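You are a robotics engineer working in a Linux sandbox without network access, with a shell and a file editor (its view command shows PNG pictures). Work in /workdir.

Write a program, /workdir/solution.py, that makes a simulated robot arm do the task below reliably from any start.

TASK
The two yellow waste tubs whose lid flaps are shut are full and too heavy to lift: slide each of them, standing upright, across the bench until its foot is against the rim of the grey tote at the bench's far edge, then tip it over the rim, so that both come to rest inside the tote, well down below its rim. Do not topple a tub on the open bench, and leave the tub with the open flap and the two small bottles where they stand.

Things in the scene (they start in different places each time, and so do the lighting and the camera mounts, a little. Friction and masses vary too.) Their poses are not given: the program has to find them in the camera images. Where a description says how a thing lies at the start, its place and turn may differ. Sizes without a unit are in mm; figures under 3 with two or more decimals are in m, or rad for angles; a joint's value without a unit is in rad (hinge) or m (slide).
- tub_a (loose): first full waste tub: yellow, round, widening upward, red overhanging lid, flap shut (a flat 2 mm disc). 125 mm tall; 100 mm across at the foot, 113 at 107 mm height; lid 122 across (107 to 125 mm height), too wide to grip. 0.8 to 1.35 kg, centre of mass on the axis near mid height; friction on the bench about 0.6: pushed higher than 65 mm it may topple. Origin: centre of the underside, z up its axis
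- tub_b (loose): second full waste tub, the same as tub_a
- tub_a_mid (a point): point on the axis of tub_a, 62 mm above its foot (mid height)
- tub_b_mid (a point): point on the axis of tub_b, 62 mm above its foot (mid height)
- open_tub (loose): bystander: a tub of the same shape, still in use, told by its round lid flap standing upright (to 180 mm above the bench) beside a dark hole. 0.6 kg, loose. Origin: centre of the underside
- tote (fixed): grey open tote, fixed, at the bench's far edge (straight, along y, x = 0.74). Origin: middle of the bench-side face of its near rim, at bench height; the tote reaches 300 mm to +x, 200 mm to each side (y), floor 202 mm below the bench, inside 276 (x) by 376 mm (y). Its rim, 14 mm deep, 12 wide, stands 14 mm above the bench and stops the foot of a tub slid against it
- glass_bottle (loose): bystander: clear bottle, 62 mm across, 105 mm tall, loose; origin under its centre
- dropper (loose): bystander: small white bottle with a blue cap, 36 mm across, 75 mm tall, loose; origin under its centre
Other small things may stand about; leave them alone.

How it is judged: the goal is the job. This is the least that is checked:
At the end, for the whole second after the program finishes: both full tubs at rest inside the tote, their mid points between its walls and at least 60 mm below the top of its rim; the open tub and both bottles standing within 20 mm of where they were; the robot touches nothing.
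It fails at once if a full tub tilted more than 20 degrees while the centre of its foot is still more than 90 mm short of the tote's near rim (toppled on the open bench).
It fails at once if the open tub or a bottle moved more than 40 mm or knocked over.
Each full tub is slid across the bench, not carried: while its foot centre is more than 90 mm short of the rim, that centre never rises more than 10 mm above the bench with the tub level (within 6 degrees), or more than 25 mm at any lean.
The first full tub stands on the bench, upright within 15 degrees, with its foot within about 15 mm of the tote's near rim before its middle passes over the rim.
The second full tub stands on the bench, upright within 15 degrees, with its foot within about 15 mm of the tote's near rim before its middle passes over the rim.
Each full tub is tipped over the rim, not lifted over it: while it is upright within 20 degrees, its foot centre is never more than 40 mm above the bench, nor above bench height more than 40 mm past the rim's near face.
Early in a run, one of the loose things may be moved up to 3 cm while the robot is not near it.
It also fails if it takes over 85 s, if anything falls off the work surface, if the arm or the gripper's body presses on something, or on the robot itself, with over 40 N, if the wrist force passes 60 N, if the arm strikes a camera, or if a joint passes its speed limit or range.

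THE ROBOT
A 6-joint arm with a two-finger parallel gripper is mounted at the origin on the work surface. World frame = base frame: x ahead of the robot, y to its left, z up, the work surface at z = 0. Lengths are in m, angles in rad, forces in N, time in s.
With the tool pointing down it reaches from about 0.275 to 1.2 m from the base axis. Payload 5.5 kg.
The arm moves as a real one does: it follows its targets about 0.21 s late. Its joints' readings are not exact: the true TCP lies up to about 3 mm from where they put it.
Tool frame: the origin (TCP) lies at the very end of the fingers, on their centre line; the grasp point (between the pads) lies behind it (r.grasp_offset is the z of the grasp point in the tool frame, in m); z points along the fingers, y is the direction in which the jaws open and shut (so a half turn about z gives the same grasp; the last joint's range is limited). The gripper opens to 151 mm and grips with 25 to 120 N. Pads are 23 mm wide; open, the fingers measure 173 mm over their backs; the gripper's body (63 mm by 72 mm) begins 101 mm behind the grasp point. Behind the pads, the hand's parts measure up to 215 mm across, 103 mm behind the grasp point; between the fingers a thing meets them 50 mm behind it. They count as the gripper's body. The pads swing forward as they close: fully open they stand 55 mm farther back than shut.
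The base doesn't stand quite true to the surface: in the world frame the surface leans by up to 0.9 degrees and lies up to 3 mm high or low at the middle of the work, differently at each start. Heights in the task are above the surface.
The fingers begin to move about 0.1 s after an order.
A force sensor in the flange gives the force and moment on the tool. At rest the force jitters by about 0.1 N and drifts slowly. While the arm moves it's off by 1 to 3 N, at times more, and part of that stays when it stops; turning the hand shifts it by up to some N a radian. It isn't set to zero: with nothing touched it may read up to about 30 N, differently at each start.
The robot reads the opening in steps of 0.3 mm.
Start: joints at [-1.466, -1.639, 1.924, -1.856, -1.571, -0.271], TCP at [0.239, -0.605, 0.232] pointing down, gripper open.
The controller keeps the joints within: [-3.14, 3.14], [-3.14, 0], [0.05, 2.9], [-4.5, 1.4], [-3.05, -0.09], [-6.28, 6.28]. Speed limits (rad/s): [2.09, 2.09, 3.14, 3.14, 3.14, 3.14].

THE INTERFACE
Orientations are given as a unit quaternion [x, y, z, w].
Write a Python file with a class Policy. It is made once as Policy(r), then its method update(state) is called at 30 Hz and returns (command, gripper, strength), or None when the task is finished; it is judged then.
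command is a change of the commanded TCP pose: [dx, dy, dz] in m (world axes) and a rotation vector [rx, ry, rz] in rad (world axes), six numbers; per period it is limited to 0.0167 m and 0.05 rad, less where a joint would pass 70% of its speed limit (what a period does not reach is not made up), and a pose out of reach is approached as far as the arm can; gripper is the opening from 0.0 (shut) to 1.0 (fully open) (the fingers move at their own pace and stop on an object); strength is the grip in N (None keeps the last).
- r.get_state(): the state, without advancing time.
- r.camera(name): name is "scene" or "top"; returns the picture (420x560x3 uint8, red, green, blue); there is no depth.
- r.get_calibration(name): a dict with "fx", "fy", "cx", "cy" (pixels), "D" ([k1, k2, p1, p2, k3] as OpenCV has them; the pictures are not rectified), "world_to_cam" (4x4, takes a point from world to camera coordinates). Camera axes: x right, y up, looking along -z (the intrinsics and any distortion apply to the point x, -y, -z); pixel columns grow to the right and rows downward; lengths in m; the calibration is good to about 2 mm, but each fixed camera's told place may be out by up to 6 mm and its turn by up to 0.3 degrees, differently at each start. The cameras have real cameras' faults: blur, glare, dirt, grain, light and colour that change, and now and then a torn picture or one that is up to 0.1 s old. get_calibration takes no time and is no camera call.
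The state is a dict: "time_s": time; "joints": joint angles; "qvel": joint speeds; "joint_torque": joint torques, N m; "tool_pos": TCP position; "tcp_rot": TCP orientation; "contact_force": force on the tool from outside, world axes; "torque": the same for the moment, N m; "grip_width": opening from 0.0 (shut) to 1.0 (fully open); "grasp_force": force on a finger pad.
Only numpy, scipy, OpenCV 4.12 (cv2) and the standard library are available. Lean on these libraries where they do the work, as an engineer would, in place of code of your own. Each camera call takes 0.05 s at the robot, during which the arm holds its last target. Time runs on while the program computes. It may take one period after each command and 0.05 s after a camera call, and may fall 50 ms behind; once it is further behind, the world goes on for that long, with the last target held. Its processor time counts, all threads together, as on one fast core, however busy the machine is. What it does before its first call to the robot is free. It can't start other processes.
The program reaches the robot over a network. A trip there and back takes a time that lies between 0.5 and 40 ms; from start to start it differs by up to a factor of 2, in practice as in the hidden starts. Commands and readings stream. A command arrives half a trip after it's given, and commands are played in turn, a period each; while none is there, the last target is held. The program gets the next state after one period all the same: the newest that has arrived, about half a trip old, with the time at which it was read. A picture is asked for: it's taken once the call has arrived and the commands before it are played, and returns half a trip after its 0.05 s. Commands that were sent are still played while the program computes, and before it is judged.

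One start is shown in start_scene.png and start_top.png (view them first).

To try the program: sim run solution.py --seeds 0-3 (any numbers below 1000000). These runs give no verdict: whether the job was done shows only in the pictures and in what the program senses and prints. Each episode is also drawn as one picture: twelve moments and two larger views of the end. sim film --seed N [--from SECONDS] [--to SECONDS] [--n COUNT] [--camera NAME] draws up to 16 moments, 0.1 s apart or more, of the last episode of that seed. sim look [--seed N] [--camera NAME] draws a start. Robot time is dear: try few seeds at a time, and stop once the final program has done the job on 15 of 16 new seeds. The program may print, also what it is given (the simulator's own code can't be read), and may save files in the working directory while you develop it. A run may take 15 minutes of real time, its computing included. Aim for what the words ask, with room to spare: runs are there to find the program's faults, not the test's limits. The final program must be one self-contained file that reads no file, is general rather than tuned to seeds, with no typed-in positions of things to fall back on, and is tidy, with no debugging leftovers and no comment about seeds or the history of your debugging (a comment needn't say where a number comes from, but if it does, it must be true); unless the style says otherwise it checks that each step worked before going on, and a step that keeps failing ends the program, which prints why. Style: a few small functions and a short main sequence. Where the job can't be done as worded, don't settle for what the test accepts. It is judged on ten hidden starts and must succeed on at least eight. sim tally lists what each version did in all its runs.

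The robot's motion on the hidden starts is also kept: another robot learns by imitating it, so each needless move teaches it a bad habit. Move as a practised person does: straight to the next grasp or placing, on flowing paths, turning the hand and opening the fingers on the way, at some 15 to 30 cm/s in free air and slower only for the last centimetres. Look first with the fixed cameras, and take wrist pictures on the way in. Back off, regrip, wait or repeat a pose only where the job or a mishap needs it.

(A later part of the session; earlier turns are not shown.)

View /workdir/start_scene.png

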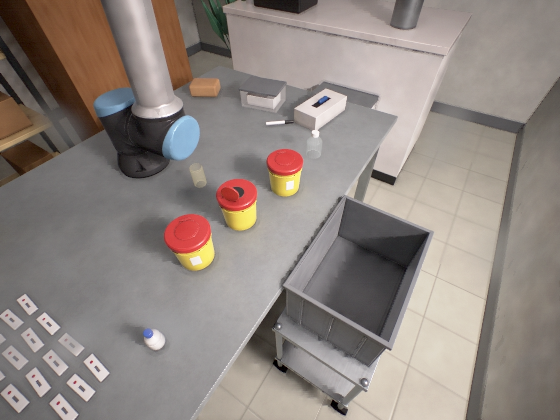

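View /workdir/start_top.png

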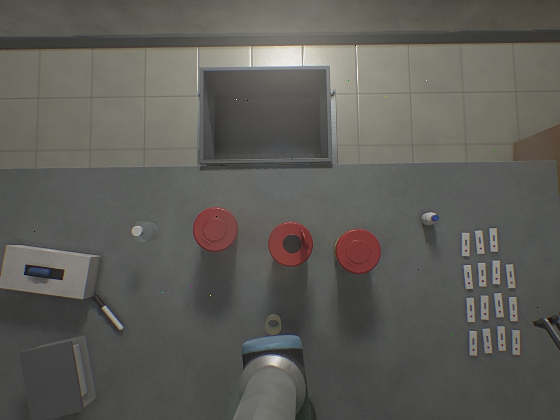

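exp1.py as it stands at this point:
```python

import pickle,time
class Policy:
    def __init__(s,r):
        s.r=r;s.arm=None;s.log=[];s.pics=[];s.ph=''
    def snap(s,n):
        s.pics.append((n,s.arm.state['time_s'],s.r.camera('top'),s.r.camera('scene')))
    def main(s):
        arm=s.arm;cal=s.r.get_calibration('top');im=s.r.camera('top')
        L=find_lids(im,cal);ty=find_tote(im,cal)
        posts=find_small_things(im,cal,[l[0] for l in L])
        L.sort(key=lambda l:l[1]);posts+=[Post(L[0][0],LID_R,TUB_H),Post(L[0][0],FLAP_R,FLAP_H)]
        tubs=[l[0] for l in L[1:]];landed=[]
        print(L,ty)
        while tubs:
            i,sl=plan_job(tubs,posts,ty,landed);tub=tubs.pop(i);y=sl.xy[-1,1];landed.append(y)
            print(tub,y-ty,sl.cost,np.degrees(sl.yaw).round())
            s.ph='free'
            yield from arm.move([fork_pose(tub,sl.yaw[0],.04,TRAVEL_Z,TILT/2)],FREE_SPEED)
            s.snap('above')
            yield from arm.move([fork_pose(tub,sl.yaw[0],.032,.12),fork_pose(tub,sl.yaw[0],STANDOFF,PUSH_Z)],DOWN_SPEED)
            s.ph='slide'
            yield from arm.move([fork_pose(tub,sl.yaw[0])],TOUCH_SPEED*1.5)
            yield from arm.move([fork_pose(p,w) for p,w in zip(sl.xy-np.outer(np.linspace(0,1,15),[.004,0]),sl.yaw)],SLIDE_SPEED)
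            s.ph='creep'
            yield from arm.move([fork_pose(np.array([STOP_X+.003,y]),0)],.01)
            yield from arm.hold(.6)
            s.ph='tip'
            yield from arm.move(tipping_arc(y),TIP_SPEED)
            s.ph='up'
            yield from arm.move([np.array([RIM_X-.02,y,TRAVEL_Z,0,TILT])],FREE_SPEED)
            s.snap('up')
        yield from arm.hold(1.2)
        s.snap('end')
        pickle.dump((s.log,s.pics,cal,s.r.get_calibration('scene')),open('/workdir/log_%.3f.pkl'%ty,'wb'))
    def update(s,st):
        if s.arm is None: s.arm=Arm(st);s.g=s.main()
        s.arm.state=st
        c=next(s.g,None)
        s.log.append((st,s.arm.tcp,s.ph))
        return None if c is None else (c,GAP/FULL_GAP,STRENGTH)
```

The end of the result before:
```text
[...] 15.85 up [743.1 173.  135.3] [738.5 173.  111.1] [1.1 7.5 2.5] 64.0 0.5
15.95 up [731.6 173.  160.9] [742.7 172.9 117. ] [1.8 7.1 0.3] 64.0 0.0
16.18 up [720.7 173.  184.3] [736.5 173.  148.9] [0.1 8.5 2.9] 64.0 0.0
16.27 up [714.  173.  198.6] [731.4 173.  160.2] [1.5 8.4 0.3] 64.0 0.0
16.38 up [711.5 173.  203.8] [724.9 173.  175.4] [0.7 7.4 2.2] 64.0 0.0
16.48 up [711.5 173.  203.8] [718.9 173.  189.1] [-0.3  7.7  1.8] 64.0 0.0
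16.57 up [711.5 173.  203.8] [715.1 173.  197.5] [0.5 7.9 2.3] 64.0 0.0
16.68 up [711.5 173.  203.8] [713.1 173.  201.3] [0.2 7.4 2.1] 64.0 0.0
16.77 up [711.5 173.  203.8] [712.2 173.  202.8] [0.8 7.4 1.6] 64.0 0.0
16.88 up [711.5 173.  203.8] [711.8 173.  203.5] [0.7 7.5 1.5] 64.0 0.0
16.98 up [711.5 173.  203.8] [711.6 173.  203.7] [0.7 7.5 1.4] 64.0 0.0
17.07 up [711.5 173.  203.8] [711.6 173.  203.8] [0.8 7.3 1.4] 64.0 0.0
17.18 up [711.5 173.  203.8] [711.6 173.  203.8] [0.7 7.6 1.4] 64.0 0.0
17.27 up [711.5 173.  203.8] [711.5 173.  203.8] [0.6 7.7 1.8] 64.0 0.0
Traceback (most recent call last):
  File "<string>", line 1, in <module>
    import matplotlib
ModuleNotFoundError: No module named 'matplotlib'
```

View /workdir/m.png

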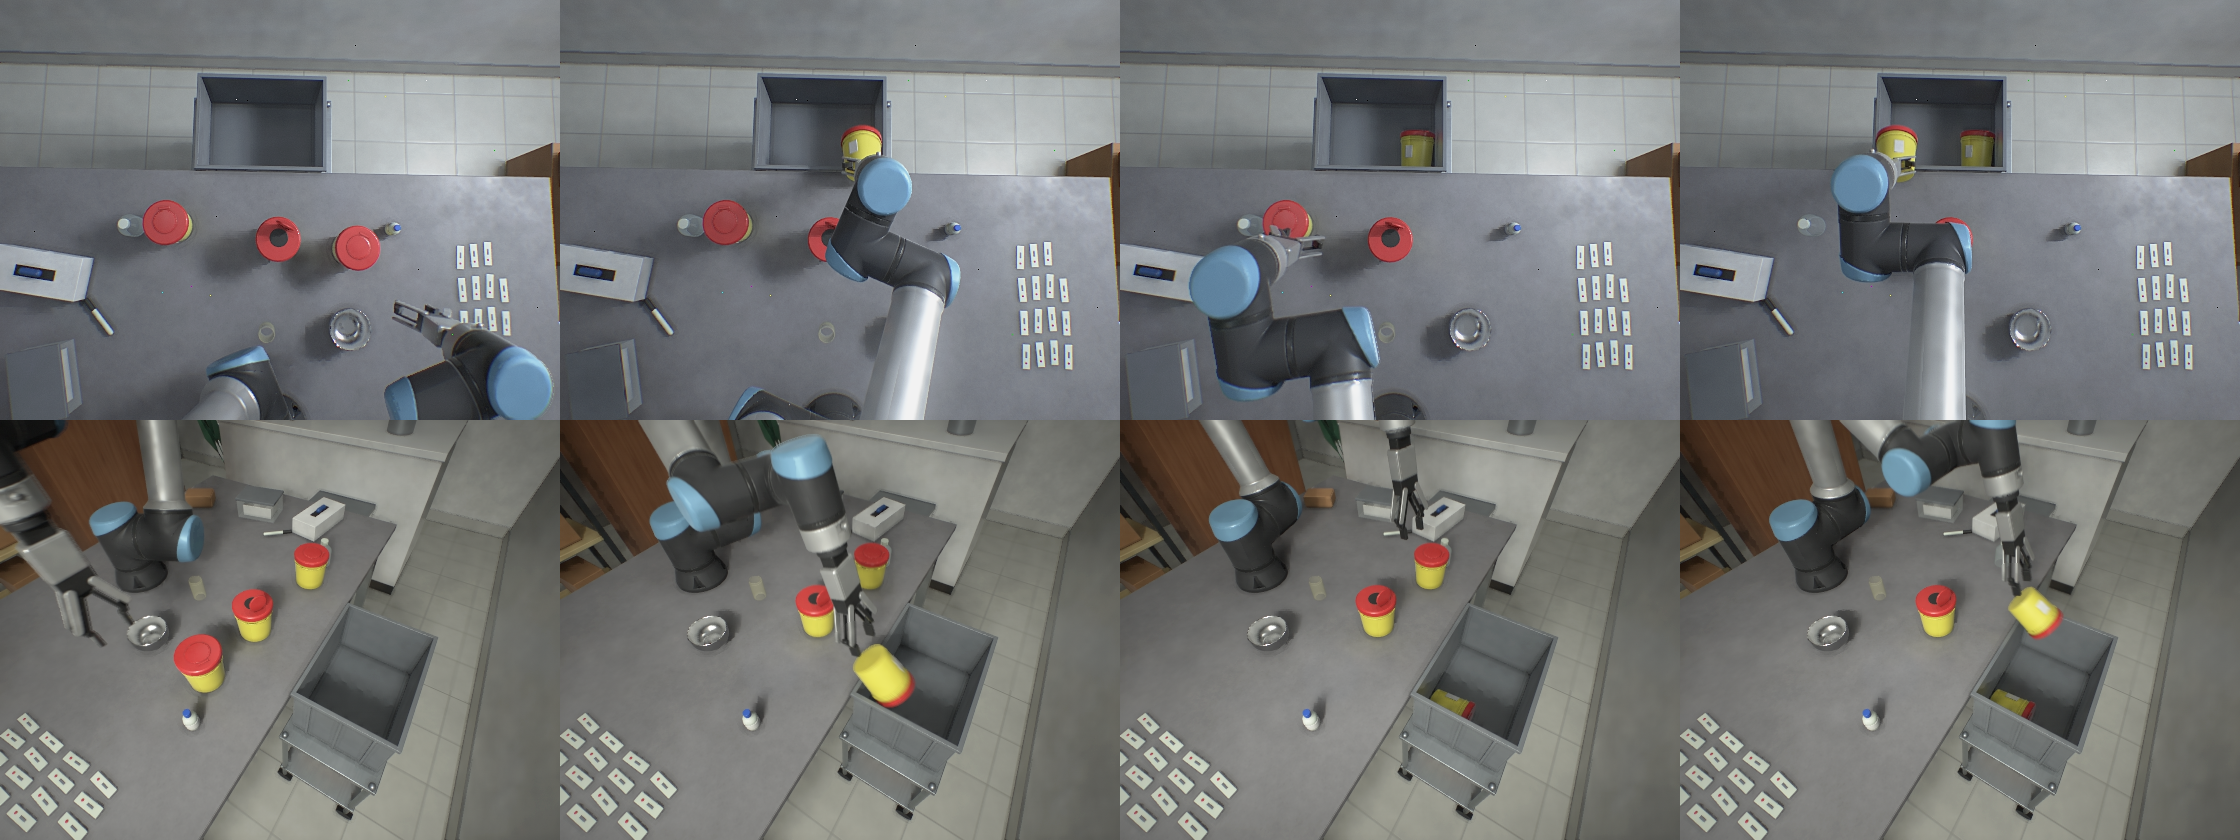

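```bash
cd /workdir; cat > exp2.py <<'E'

class Policy:
    def __init__(s,r): s.r=r;s.ref=None;s.n=0
    def update(s,st):
        s.n+=1
        if s.n%3==1:
            cal=s.r.get_calibration('top');im=s.r.camera('top')
            L=[l[0] for l in find_lids(im,cal)]
            P=np.array(L+[p.xy for p in find_small_things(im,cal,L) if p.xy[0]>.4])
            if s.ref is not None:
                for p in P:
                    d=np.linalg.norm(s.ref-p,axis=1).min()
                    if d>.005: print('%.2f'%st['time_s'],p.round(3),round(d,3),len(P))
            s.ref=P
        return None if st['time_s']>5 else (np.zeros(6),1,None)
E
cat solution.py exp2.py > dev2.py; sim run dev2.py --seeds 2-11 | grep -v -e peaks -e drawn
sed -e 's/STOP_X+.003,y\]),0)\],.01)/STOP_X+.014,y]),0)],.01)/' -e 's/while tubs:/while len(tubs)>1:/' exp1.py > exp1b.py; cat solution.py exp1b.py > dev.py; sim run dev.py --seeds 1;python3 -c "
import pickle,numpy as np,cv2
log,pics,_,_=pickle.load(open('log_0.058.pkl','rb'))
f0=log[0][0]['contact_force']
for st,c,ph in log[::2]:
  if ph in('creep','tip'):print('%.2f'%st['time_s'],ph,(c*1000).round(1),(st['tool_pos']*1000).round(1),(st['contact_force']-f0).round(1),round(st['grip_width']*151,1),round(st['grasp_force'],1))"
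```

```text
seed 2: ran (6.34 s)
seed 3: ran (6.37 s)
seed 4: ran (6.4 s)
seed 5: ran (6.32 s)
seed 6: ran (6.38 s)
seed 7: ran (6.32 s)
seed 8: ran (6.37 s)
seed 9: ran (6.4 s)
seed 10: ran (6.4 s)
seed 11: ran (6.36 s)
  printed:
    0.49 [0.602 0.433] 0.007 5
    0.66 [0.598 0.439] 0.007 5
    3.13 [0.598 0.439] 0.281 5
10 run
seed 1: stopped at 6.92 s: the force at the wrist passed 60 N (6.92 s, 0.07 s of it while the program computed)
  peaks (forces smoothed over 0.04 s; joint_speed as a share of its limit): {'wrist_N': 60.83, 'joint_speed': 0.38}
  printed:
    [(array([0.528, 0.002]), np.float32(0.09018567)), (array([0.568, 0.304]), np.float32(1.0)), (array([ 0.508, -0.212]), np.float32(1.0))] 0.05800000000000022
    [ 0.508 -0.212] -0.13 0.8366777068114712 [13. 13. 13. 12. 13. 19. 23. 25. 27. 27. 26. 23. 17.  8.  0.]
seed 1 drawn, picture: /workdir/pics/film_34_1.png
1 run
4.72 creep [624.4 -83.4  38.8] [ 609.9 -108.6   38.4] [-1.2  7.2  0.2] 64.0 1.1
4.79 creep [627.6 -78.5  38.8] [ 613.7 -102.1   38.3] [-1.4  5.6 -0.7] 64.0 1.1
4.86 creep [630.4 -75.   38.8] [617.4 -95.5  38.2] [-0.9  8.   0.2] 64.0 1.0
4.92 creep [632.5 -72.9  38.8] [620.9 -89.4  38.2] [-1.   7.  -0.8] 64.0 1.0
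4.99 creep [633.8 -72.   38.8] [624.1 -84.1  38.2] [-0.9  6.7  0.3] 64.0 1.0
5.06 creep [634.4 -72.   38.8] [627.  -79.8  38.2] [-1.3  7.3 -0.6] 64.0 1.0
5.12 creep [635.1 -72.   38.8] [629.4 -76.6  38.3] [-0.2  7.6  0.1] 64.0 1.0
5.19 creep [635.8 -72.   38.8] [631.2 -74.6  38.3] [-0.8  7.5  0.1] 64.0 1.1
5.26 creep [636.4 -72.   38.8] [632.5 -73.3  38.3] [-1.1  8.  -1.1] 64.0 1.1
5.33 creep [637.1 -72.   38.8] [633.5 -72.7  38.3] [-1.5  7.4 -0.3] 64.0 1.2
5.39 creep [637.8 -72.   38.8] [634.4 -72.3  38.3] [-1.5  7.3 -0.9] 64.0 1.2
5.46 creep [638.4 -72.   38.8] [635.2 -72.1  38.4] [-1.3  7.2 -0.7] 64.0 1.2
5.53 creep [639.1 -72.   38.8] [636.  -72.   38.4] [-1.2  7.3 -0.5] 64.0 1.2
5.59 creep [639.8 -72.   38.8] [636.7 -71.9  38.4] [-1.4  7.6 -0.8] 64.0 1.2
5.66 creep [640.4 -72.   38.8] [637.3 -71.9  38.4] [-1.7  7.5 -0.7] 64.0 1.2
5.72 creep [640.9 -72.   38.8] [638.  -71.8  38.4] [-1.7  7.6 -0.7] 64.0 1.2
5.79 creep [641.2 -72.   38.8] [638.7 -71.8  38.4] [-1.5  7.4 -0.7] 64.0 1.2
5.86 creep [641.4 -72.   38.8] [639.3 -71.8  38.4] [-1.4  7.3 -0.8] 64.0 1.2
5.92 creep [641.4 -72.   38.8] [639.8 -71.8  38.4] [-1.7  7.7 -1. ] 64.0 1.2
5.99 creep [641.4 -72.   38.8] [640.2 -71.8  38.4] [-2.1  7.5 -0.8] 64.0 1.2
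6.06 creep [641.4 -72.   38.8] [640.5 -71.8  38.4] [-1.5  7.4 -0.8] 64.0 1.2
6.12 creep [641.4 -72.   38.8] [640.7 -71.8  38.4] [-1.4  7.7 -0.9] 64.0 1.2
6.19 creep [641.4 -72.   38.8] [640.8 -71.8  38.4] [-1.6  7.7 -0.9] 64.0 1.2
6.26 tip [641.  -72.   38.9] [640.8 -71.8  38.4] [-1.8  7.9 -0.9] 64.0 1.2
6.33 tip [640.8 -72.   40.1] [640.8 -71.8  38.4] [-1.6  7.8 -0.8] 64.0 1.2
6.39 tip [641.2 -72.   42.6] [640.8 -71.8  38.4] [-1.5  7.8 -0.5] 64.0 1.1
6.46 tip [642.2 -72.   46.5] [640.7 -71.9  38.8] [-1.2  7.6 -0.5] 64.0 1.0
6.53 tip [644.1 -72.   51.7] [640.7 -71.8  39.8] [-0.8  7.1 -0.9] 64.0 1.1
6.59 tip [647.2 -72.   57.5] [640.8 -71.8  41.6] [-1.4  7.5 -2. ] 64.0 1.5
6.66 tip [650.7 -72.   63.2] [641.6 -71.8  44.5] [-1.9  7.4 -1.9] 64.0 1.5
6.72 tip [654.6 -72.   68.6] [643.1 -71.8  48.5] [-1.7  6.9 -1.4] 64.0 1.5
6.79 tip [658.8 -72.   73.7] [645.2 -71.7  53. ] [-2.7  7.9 -3.8] 64.0 2.3
6.86 tip [663.3 -72.   78.6] [648.1 -71.7  58.1] [-2.1  8.6 -2.5] 64.0 2.1
6.92 tip [668.1 -72.   83.1] [651.5 -71.8  63.3] [-2.7  8.2 -2. ] 64.0 1.8
6.99 tip [673.2 -72.   87.4] [655.4 -71.8  68.5] [-2.1  7.8 -1.4] 64.0 1.7
7.06 tip [678.6 -72.   91.3] [659.6 -71.9  73.5] [-2.   7.6 -1.2] 64.0 1.5
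7.12 tip [684.2 -72.   94.9] [664.2 -71.9  78.3] [-2.4  8.5  0.4] 64.0 1.3
7.19 tip [690.  -72.   98.1] [669.1 -71.9  82.9] [-2.   8.1 -0.1] 64.0 1.1
7.26 tip [696.  -72.  100.9] [674.3 -72.   87.1] [-1.6  7.5  0.3] 64.0 0.9
7.33 tip [702.2 -72.  103.4] [679.7 -72.   91. ] [-1.6  7.4  1.2] 64.0 0.8
7.39 tip [708.5 -72.  105.4] [685.4 -72.   94.6] [-1.1  7.3  1.1] 64.0 0.5
7.46 tip [714.9 -72.  107.1] [691.3 -72.   97.8] [-0.1  7.8  2.2] 64.0 0.3
7.53 tip [721.4 -72.  108.3] [697.3 -72.1 100.7] [-0.5  7.5  1.6] 64.0 0.1
7.59 tip [728.  -72.  109.2] [703.5 -72.1 103. ] [0.3 7.5 1.5] 64.0 0.0
7.66 tip [734.6 -72.  109.6] [709.8 -72.1 105.1] [-0.3  6.9  2.2] 64.0 0.0
7.72 tip [741.3 -72.  109.7] [716.2 -72.1 106.7] [0.7 7.3 2.3] 64.0 0.0
12.65 creep [627.5 180.6  38.8] [617.7 203.3  38.5] [-0.2  7.7  4.1] 64.0 1.0
12.72 creep [629.8 177.   38.8] [620.2 197.   38.5] [-1.3  6.7  4.5] 64.0 0.9
12.78 creep [631.8 174.5  38.8] [622.7 191.1  38.4] [-1.1  7.3  3.6] 64.0 0.9
12.85 creep [633.4 173.2  38.8] [625.2 185.9  38.5] [-0.5  8.1  3.2] 64.0 0.9
12.92 creep [634.2 173.   38.8] [627.5 181.6  38.5] [-0.1  7.7  3.9] 64.0 0.9
12.98 creep [634.8 173.   38.8] [629.6 178.4  38.5] [-0.2  6.5  3. ] 64.0 0.9
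13.05 creep [635.5 173.   38.8] [631.3 176.1  38.6] [-1.1  8.1  2.7] 64.0 0.9
13.12 creep [636.2 173.   38.8] [632.6 174.7  38.6] [-1.   8.3  2.3] 64.0 0.9
13.18 creep [636.8 173.   38.8] [633.6 174.   38.6] [-1.4  8.1  2.2] 64.0 1.0
13.25 creep [637.5 173.   38.8] [634.4 173.5  38.6] [-1.   8.4  2.3] 64.0 1.0
13.32 creep [638.2 173.   38.8] [635.2 173.3  38.6] [-1.2  8.3  2.1] 64.0 1.1
13.38 creep [638.8 173.   38.8] [635.9 173.2  38.6] [-1.5  8.   2. ] 64.0 1.1
13.45 creep [639.5 173.   38.8] [636.6 173.1  38.6] [-1.5  7.5  2.2] 64.0 1.1
13.52 creep [640.1 173.   38.8] [637.3 173.1  38.6] [-1.5  8.   2.2] 64.0 1.1
13.58 creep [640.7 173.   38.8] [638.  173.   38.6] [-1.9  7.6  1.8] 64.0 1.1
13.65 creep [641.1 173.   38.8] [638.6 173.   38.6] [-1.2  7.7  1.6] 64.0 1.1
13.72 creep [641.3 173.   38.8] [639.3 173.   38.6] [-1.8  7.7  1.5] 64.0 1.1
13.78 creep [641.4 173.   38.8] [639.8 173.   38.6] [-1.5  7.7  1.4] 64.0 1.1
13.85 creep [641.4 173.   38.8] [640.3 173.   38.6] [-1.3  8.   1.2] 64.0 1.1
13.92 creep [641.4 173.   38.8] [640.6 173.   38.6] [-1.6  8.   1.4] 64.0 1.1
13.98 creep [641.4 173.   38.8] [640.8 173.   38.6] [-1.5  8.   1.6] 64.0 1.1
14.05 creep [641.4 173.   38.8] [640.9 173.   38.6] [-1.4  7.9  1.5] 64.0 1.1
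14.12 tip [641.3 173.   38.8] [641.  173.   38.6] [-1.5  7.8  1.4] 64.0 1.1
14.18 tip [640.8 173.   39.5] [641.  173.   38.6] [-1.3  7.7  1.7] 64.0 1.1
14.25 tip [641.  173.   41.5] [641.  173.   38.6] [-1.4  7.9  1.6] 64.0 1.0
14.32 tip [641.7 173.   44.8] [640.9 173.   38.8] [-0.7  7.9  0.4] 64.0 0.6
14.38 tip [643.2 173.   49.4] [640.8 173.   39.4] [-0.7  7.6  0.3] 64.0 0.5
14.45 tip [645.9 173.   55.2] [640.9 173.   40.9] [-1.7  8.1 -0.8] 64.0 0.9
14.52 tip [649.3 173.   60.9] [641.2 173.   43.3] [-1.9  8.1 -1.3] 64.0 1.1
14.58 tip [653.  173.   66.4] [642.4 173.   46.9] [-1.7  8.1 -1.2] 64.0 1.1
14.65 tip [657.  173.   71.7] [644.3 173.   51.2] [-3.   7.3 -2.7] 64.0 2.0
14.72 tip [661.4 173.   76.7] [646.8 173.   56. ] [-2.6  7.4 -1.6] 64.0 1.8
14.78 tip [666.1 173.   81.3] [650.1 173.   61.2] [-2.1  7.2 -1.4] 64.0 1.6
14.85 tip [671.1 173.   85.7] [653.8 173.1  66.5] [-2.4  7.9 -0.2] 64.0 1.5
14.92 tip [676.4 173.   89.8] [657.9 173.1  71.6] [-2.5  8.  -0.2] 64.0 1.3
14.98 tip [681.9 173.   93.5] [662.4 173.1  76.5] [-1.8  7.1  0.4] 64.0 1.2
15.05 tip [687.6 173.   96.8] [667.1 173.1  81.1] [-2.1  8.   0.5] 64.0 1.0
15.12 tip [693.6 173.   99.8] [672.2 173.   85.5] [-2.1  7.4  0.8] 64.0 0.9
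15.18 tip [699.7 173.  102.4] [677.5 173.   89.5] [-1.3  7.6  0.5] 64.0 0.7
15.25 tip [705.9 173.  104.6] [683.1 173.   93.2] [-0.9  7.7  0.8] 64.0 0.5
15.32 tip [712.3 173.  106.5] [688.9 173.   96.6] [-0.2  8.1  0.7] 64.0 0.3
15.38 tip [718.8 173.  107.9] [694.9 173.   99.6] [0.6 7.  1.9] 64.0 0.2
15.45 tip [725.4 173.  108.9] [701.1 173.  102.2] [-0.1  7.3  2. ] 64.0 0.0
15.52 tip [732.  173.  109.5] [707.3 173.  104.4] [0.1 8.1 2. ] 64.0 0.0
15.58 tip [738.6 173.  109.7] [713.7 173.  106.1] [-0.2  7.1  1.4] 64.0 0.0
```

```bash
cd /workdir; python3 - <<'E'
s=open('exp1.py').read()
s=s.replace("""            yield from arm.move([fork_pose(np.array([STOP_X+.003,y]),0)],.01)
            yield from arm.hold(.6)
""","""            yield from arm.move([fork_pose(np.array([STOP_X,y]),0)],.02)
            for c in arm.move([fork_pose(np.array([STOP_X+.014,y]),0)],.004):
                yield c
                st=arm.state
                print('%.1f %.1f %.1f %.1f'%(arm.tcp[0]*1e3,st['tool_pos'][0]*1e3,st['contact_force'][0],st['grasp_force']),end=' | ') if len(s.log)%4==0 or st['grasp_force']>1.8 else 0
                if st['grasp_force']>3.5: break
            print()
            yield from arm.move([arm.pose-[.003,0,0,0,0]],.05)
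""").replace("while tubs:","while len(tubs)>1:").replace("yield from arm.hold(1.2)","")
s=s.replace("s.snap('above')","im=s.r.camera('top');L2=find_lids(im,cal);t2=min((l[0] for l in L2),key=lambda p:np.linalg.norm(p-tub));print('moved',t2-tub);sl=plan_slides(t2,[y],posts)[0];tub=t2")
open('exp1b.py','w').write(s)
E
cat solution.py exp1b.py > dev.py; sim run dev.py --seeds 3-5
```

```text
seed 3: ran (10.46 s)
  peaks (forces smoothed over 0.04 s; joint_speed as a share of its limit): {'wrist_N': 15.28, 'joint_speed': 0.4}
  printed:
    [(array([ 0.562, -0.224]), np.float32(0.108753316)), (array([ 0.496, -0.008]), np.float32(1.0)), (array([0.514, 0.248]), np.float32(1.0))] -0.03199999999999986
    [ 0.496 -0.008] -0.05 0.23372152393905832 [-21. -21. -21. -20. -19. -18. -17. -16. -14. -12. -10.  -8.  -6.  -3.
      -0.]
    moved [0. 0.]
    636.0 624.7 -1.8 1.8 | 636.6 626.9 -1.6 1.8 | 637.1 628.8 -1.5 1.9 | 637.5 630.4 -1.8 1.9 | 637.9 631.8 -1.4 1.9 | 638.3 633.0 -2.0 1.9 | 638.6 634.1 -2.0 1.9 | 638.8 635.0 -2.4 2.0 | 639.0 635.7 -2.5 2.0 | 639.1 636.4 -2.3 2.0 | 639.2 636.9 -2.2 2.0 | 639.4 637.4 -2.4 2.0 | 639.5 637.8 -2.1 2.0 | 639.6 638.1 -2.6 2.0 | 639.8 638.4 -2.8 2.0 | 639.9 638.6 -3.0 2.0 | 640.0 638.9 -2.6 2.0 | 640.2 639.1 -2.9 2.0 | 640.3 639.3 -2.9 2.0 | 640.4 639.4 -3.0 2.0 | 640.6 639.6 -2.9 2.0 | 640.7 639.7 -2.8 2.0 | 640.8 639.9 -2.7 2.0 | 641.0 640.0 -2.6 2.0 | 641.1 640.2 -2.9 2.0 | 641.2 640.3 -2.7 2.0 | 641.4 640.4 -2.7 2.0 | 641.5 640.6 -2.8 2.0 | 641.6 640.7 -2.6 2.0 | 641.8 640.9 -2.7 2.0 | 641.9 641.0 -2.7 2.0 | 642.0 641.1 -2.6 2.0 | 642.2 641.3 -2.7 2.0 | 642.3 641.4 -3.0 2.0 | 642.4 641.5 -2.9 2.0 | 642.6 641.7 -2.6 2.0 | 642.7 641.8 -2.8 2.0 | 642.8 641.9 -2.9 2.0 | 643.0 642.1 -3.0 2.0 | 643.1 642.2 -2.7 2.0 | 643.2 642.3 -2.7 2.0 | 643.4 642.5 -2.8 2.0 | 643.5 642.6 -3.2 2.1 | 643.6 642.7 -3.9 2.4 | 643.8 642.8 -4.7 2.8 | 643.9 642.9 -5.9 3.2 | 644.0 643.0 -7.0 3.6 | 
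seed 4: ran (10.07 s)
  peaks (forces smoothed over 0.04 s; joint_speed as a share of its limit): {'wrist_N': 15.02, 'joint_speed': 0.4}
  printed:
    [(array([0.55 , 0.026]), np.float32(0.132626)), (array([ 0.594, -0.182]), np.float32(1.0)), (array([0.536, 0.302]), np.float32(1.0))] 0.0020000000000001683
    [ 0.594 -0.182] -0.115 0.151592840209405 [37. 36. 36. 35. 34. 32. 30. 27. 25. 21. 18. 14. 10.  5.  0.]
    moved [0. 0.]
    637.3 631.5 -6.3 1.3 | 638.7 634.9 -6.2 1.4 | 639.3 637.1 -6.9 1.5 | 639.8 638.3 -7.0 1.5 | 640.4 639.0 -7.3 1.5 | 640.9 639.6 -7.3 1.5 | 641.4 640.2 -7.3 1.5 | 642.0 640.7 -7.3 1.5 | 642.5 641.3 -7.1 1.5 | 643.0 641.8 -7.3 1.5 | 643.6 642.3 -7.4 1.5 | 644.1 642.9 -7.4 1.5 | 644.6 643.4 -7.3 1.5 | 645.2 643.9 -7.2 1.5 | 645.7 644.4 -8.5 2.0 | 645.8 644.5 -9.5 2.3 | 646.0 644.6 -10.4 2.7 | 646.1 644.7 -11.1 3.0 | 646.2 644.8 -12.2 3.5 | 646.4 644.9 -13.6 3.9 | 
seed 5: ran (10.42 s)
  peaks (forces smoothed over 0.04 s; joint_speed as a share of its limit): {'wrist_N': 14.7, 'joint_speed': 0.43}
  printed:
    [(array([0.582, 0.256]), np.float32(0.12732096)), (array([ 0.54 , -0.036]), np.float32(1.0)), (array([ 0.526, -0.272]), np.float32(1.0))] 0.032000000000000195
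    [ 0.54  -0.036] 0.05 0.22722975621330194 [39. 39. 38. 37. 36. 34. 32. 29. 26. 23. 19. 15. 10.  5.  0.]
    moved [ 0.02  -0.014]
    635.9 628.6 -6.4 2.5 | 636.5 629.9 -6.5 2.5 | 637.1 631.1 -6.8 2.6 | 637.5 632.2 -6.8 2.6 | 637.9 633.2 -7.0 2.7 | 638.3 634.1 -7.1 2.7 | 638.6 634.8 -7.3 2.7 | 638.8 635.5 -7.0 2.8 | 639.0 636.1 -7.3 2.8 | 639.1 636.7 -7.5 2.8 | 639.2 637.1 -7.6 2.8 | 639.4 637.5 -7.2 2.8 | 639.5 637.9 -7.2 2.8 | 639.6 638.2 -7.5 2.8 | 639.8 638.4 -8.0 2.8 | 639.9 638.7 -7.6 2.8 | 640.0 638.9 -7.7 2.9 | 640.2 639.0 -7.5 2.9 | 640.3 639.2 -7.7 2.9 | 640.4 639.4 -8.0 2.9 | 640.6 639.5 -7.6 2.9 | 640.7 639.7 -7.8 2.9 | 640.8 639.8 -7.9 2.9 | 641.0 640.0 -7.9 2.9 | 641.1 640.1 -7.9 2.9 | 641.2 640.3 -7.9 2.9 | 641.4 640.4 -7.5 2.9 | 641.5 640.5 -7.6 2.9 | 641.6 640.7 -7.7 2.9 | 641.8 640.8 -7.8 2.9 | 641.9 640.9 -7.8 2.9 | 642.0 641.1 -7.9 2.9 | 642.2 641.2 -7.7 2.9 | 642.3 641.3 -8.0 2.9 | 642.4 641.5 -8.1 2.9 | 642.6 641.6 -7.7 2.9 | 642.7 641.7 -7.8 2.9 | 642.8 641.9 -7.9 2.9 | 643.0 642.0 -7.8 2.9 | 643.1 642.1 -7.7 2.9 | 643.2 642.3 -7.7 2.9 | 643.4 642.4 -7.9 2.9 | 643.5 642.5 -7.8 2.9 | 643.6 642.7 -7.8 2.9 | 643.8 642.8 -7.5 2.9 | 643.9 642.9 -7.7 2.9 | 644.0 643.1 -7.8 2.9 | 644.2 643.2 -7.6 2.9 | 644.3 643.3 -7.7 2.9 | 644.4 643.5 -7.7 2.9 | 644.6 643.6 -7.4 2.9 | 644.7 643.7 -8.2 3.0 | 644.8 643.8 -9.2 3.4 | 645.0 643.9 -10.1 3.8 | 
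seed 3 drawn, picture: /workdir/pics/film_37_3.png
seed 4 drawn, picture: /workdir/pics/film_37_4.png
seed 5 drawn, picture: /workdir/pics/film_37_5.png
3 run
```

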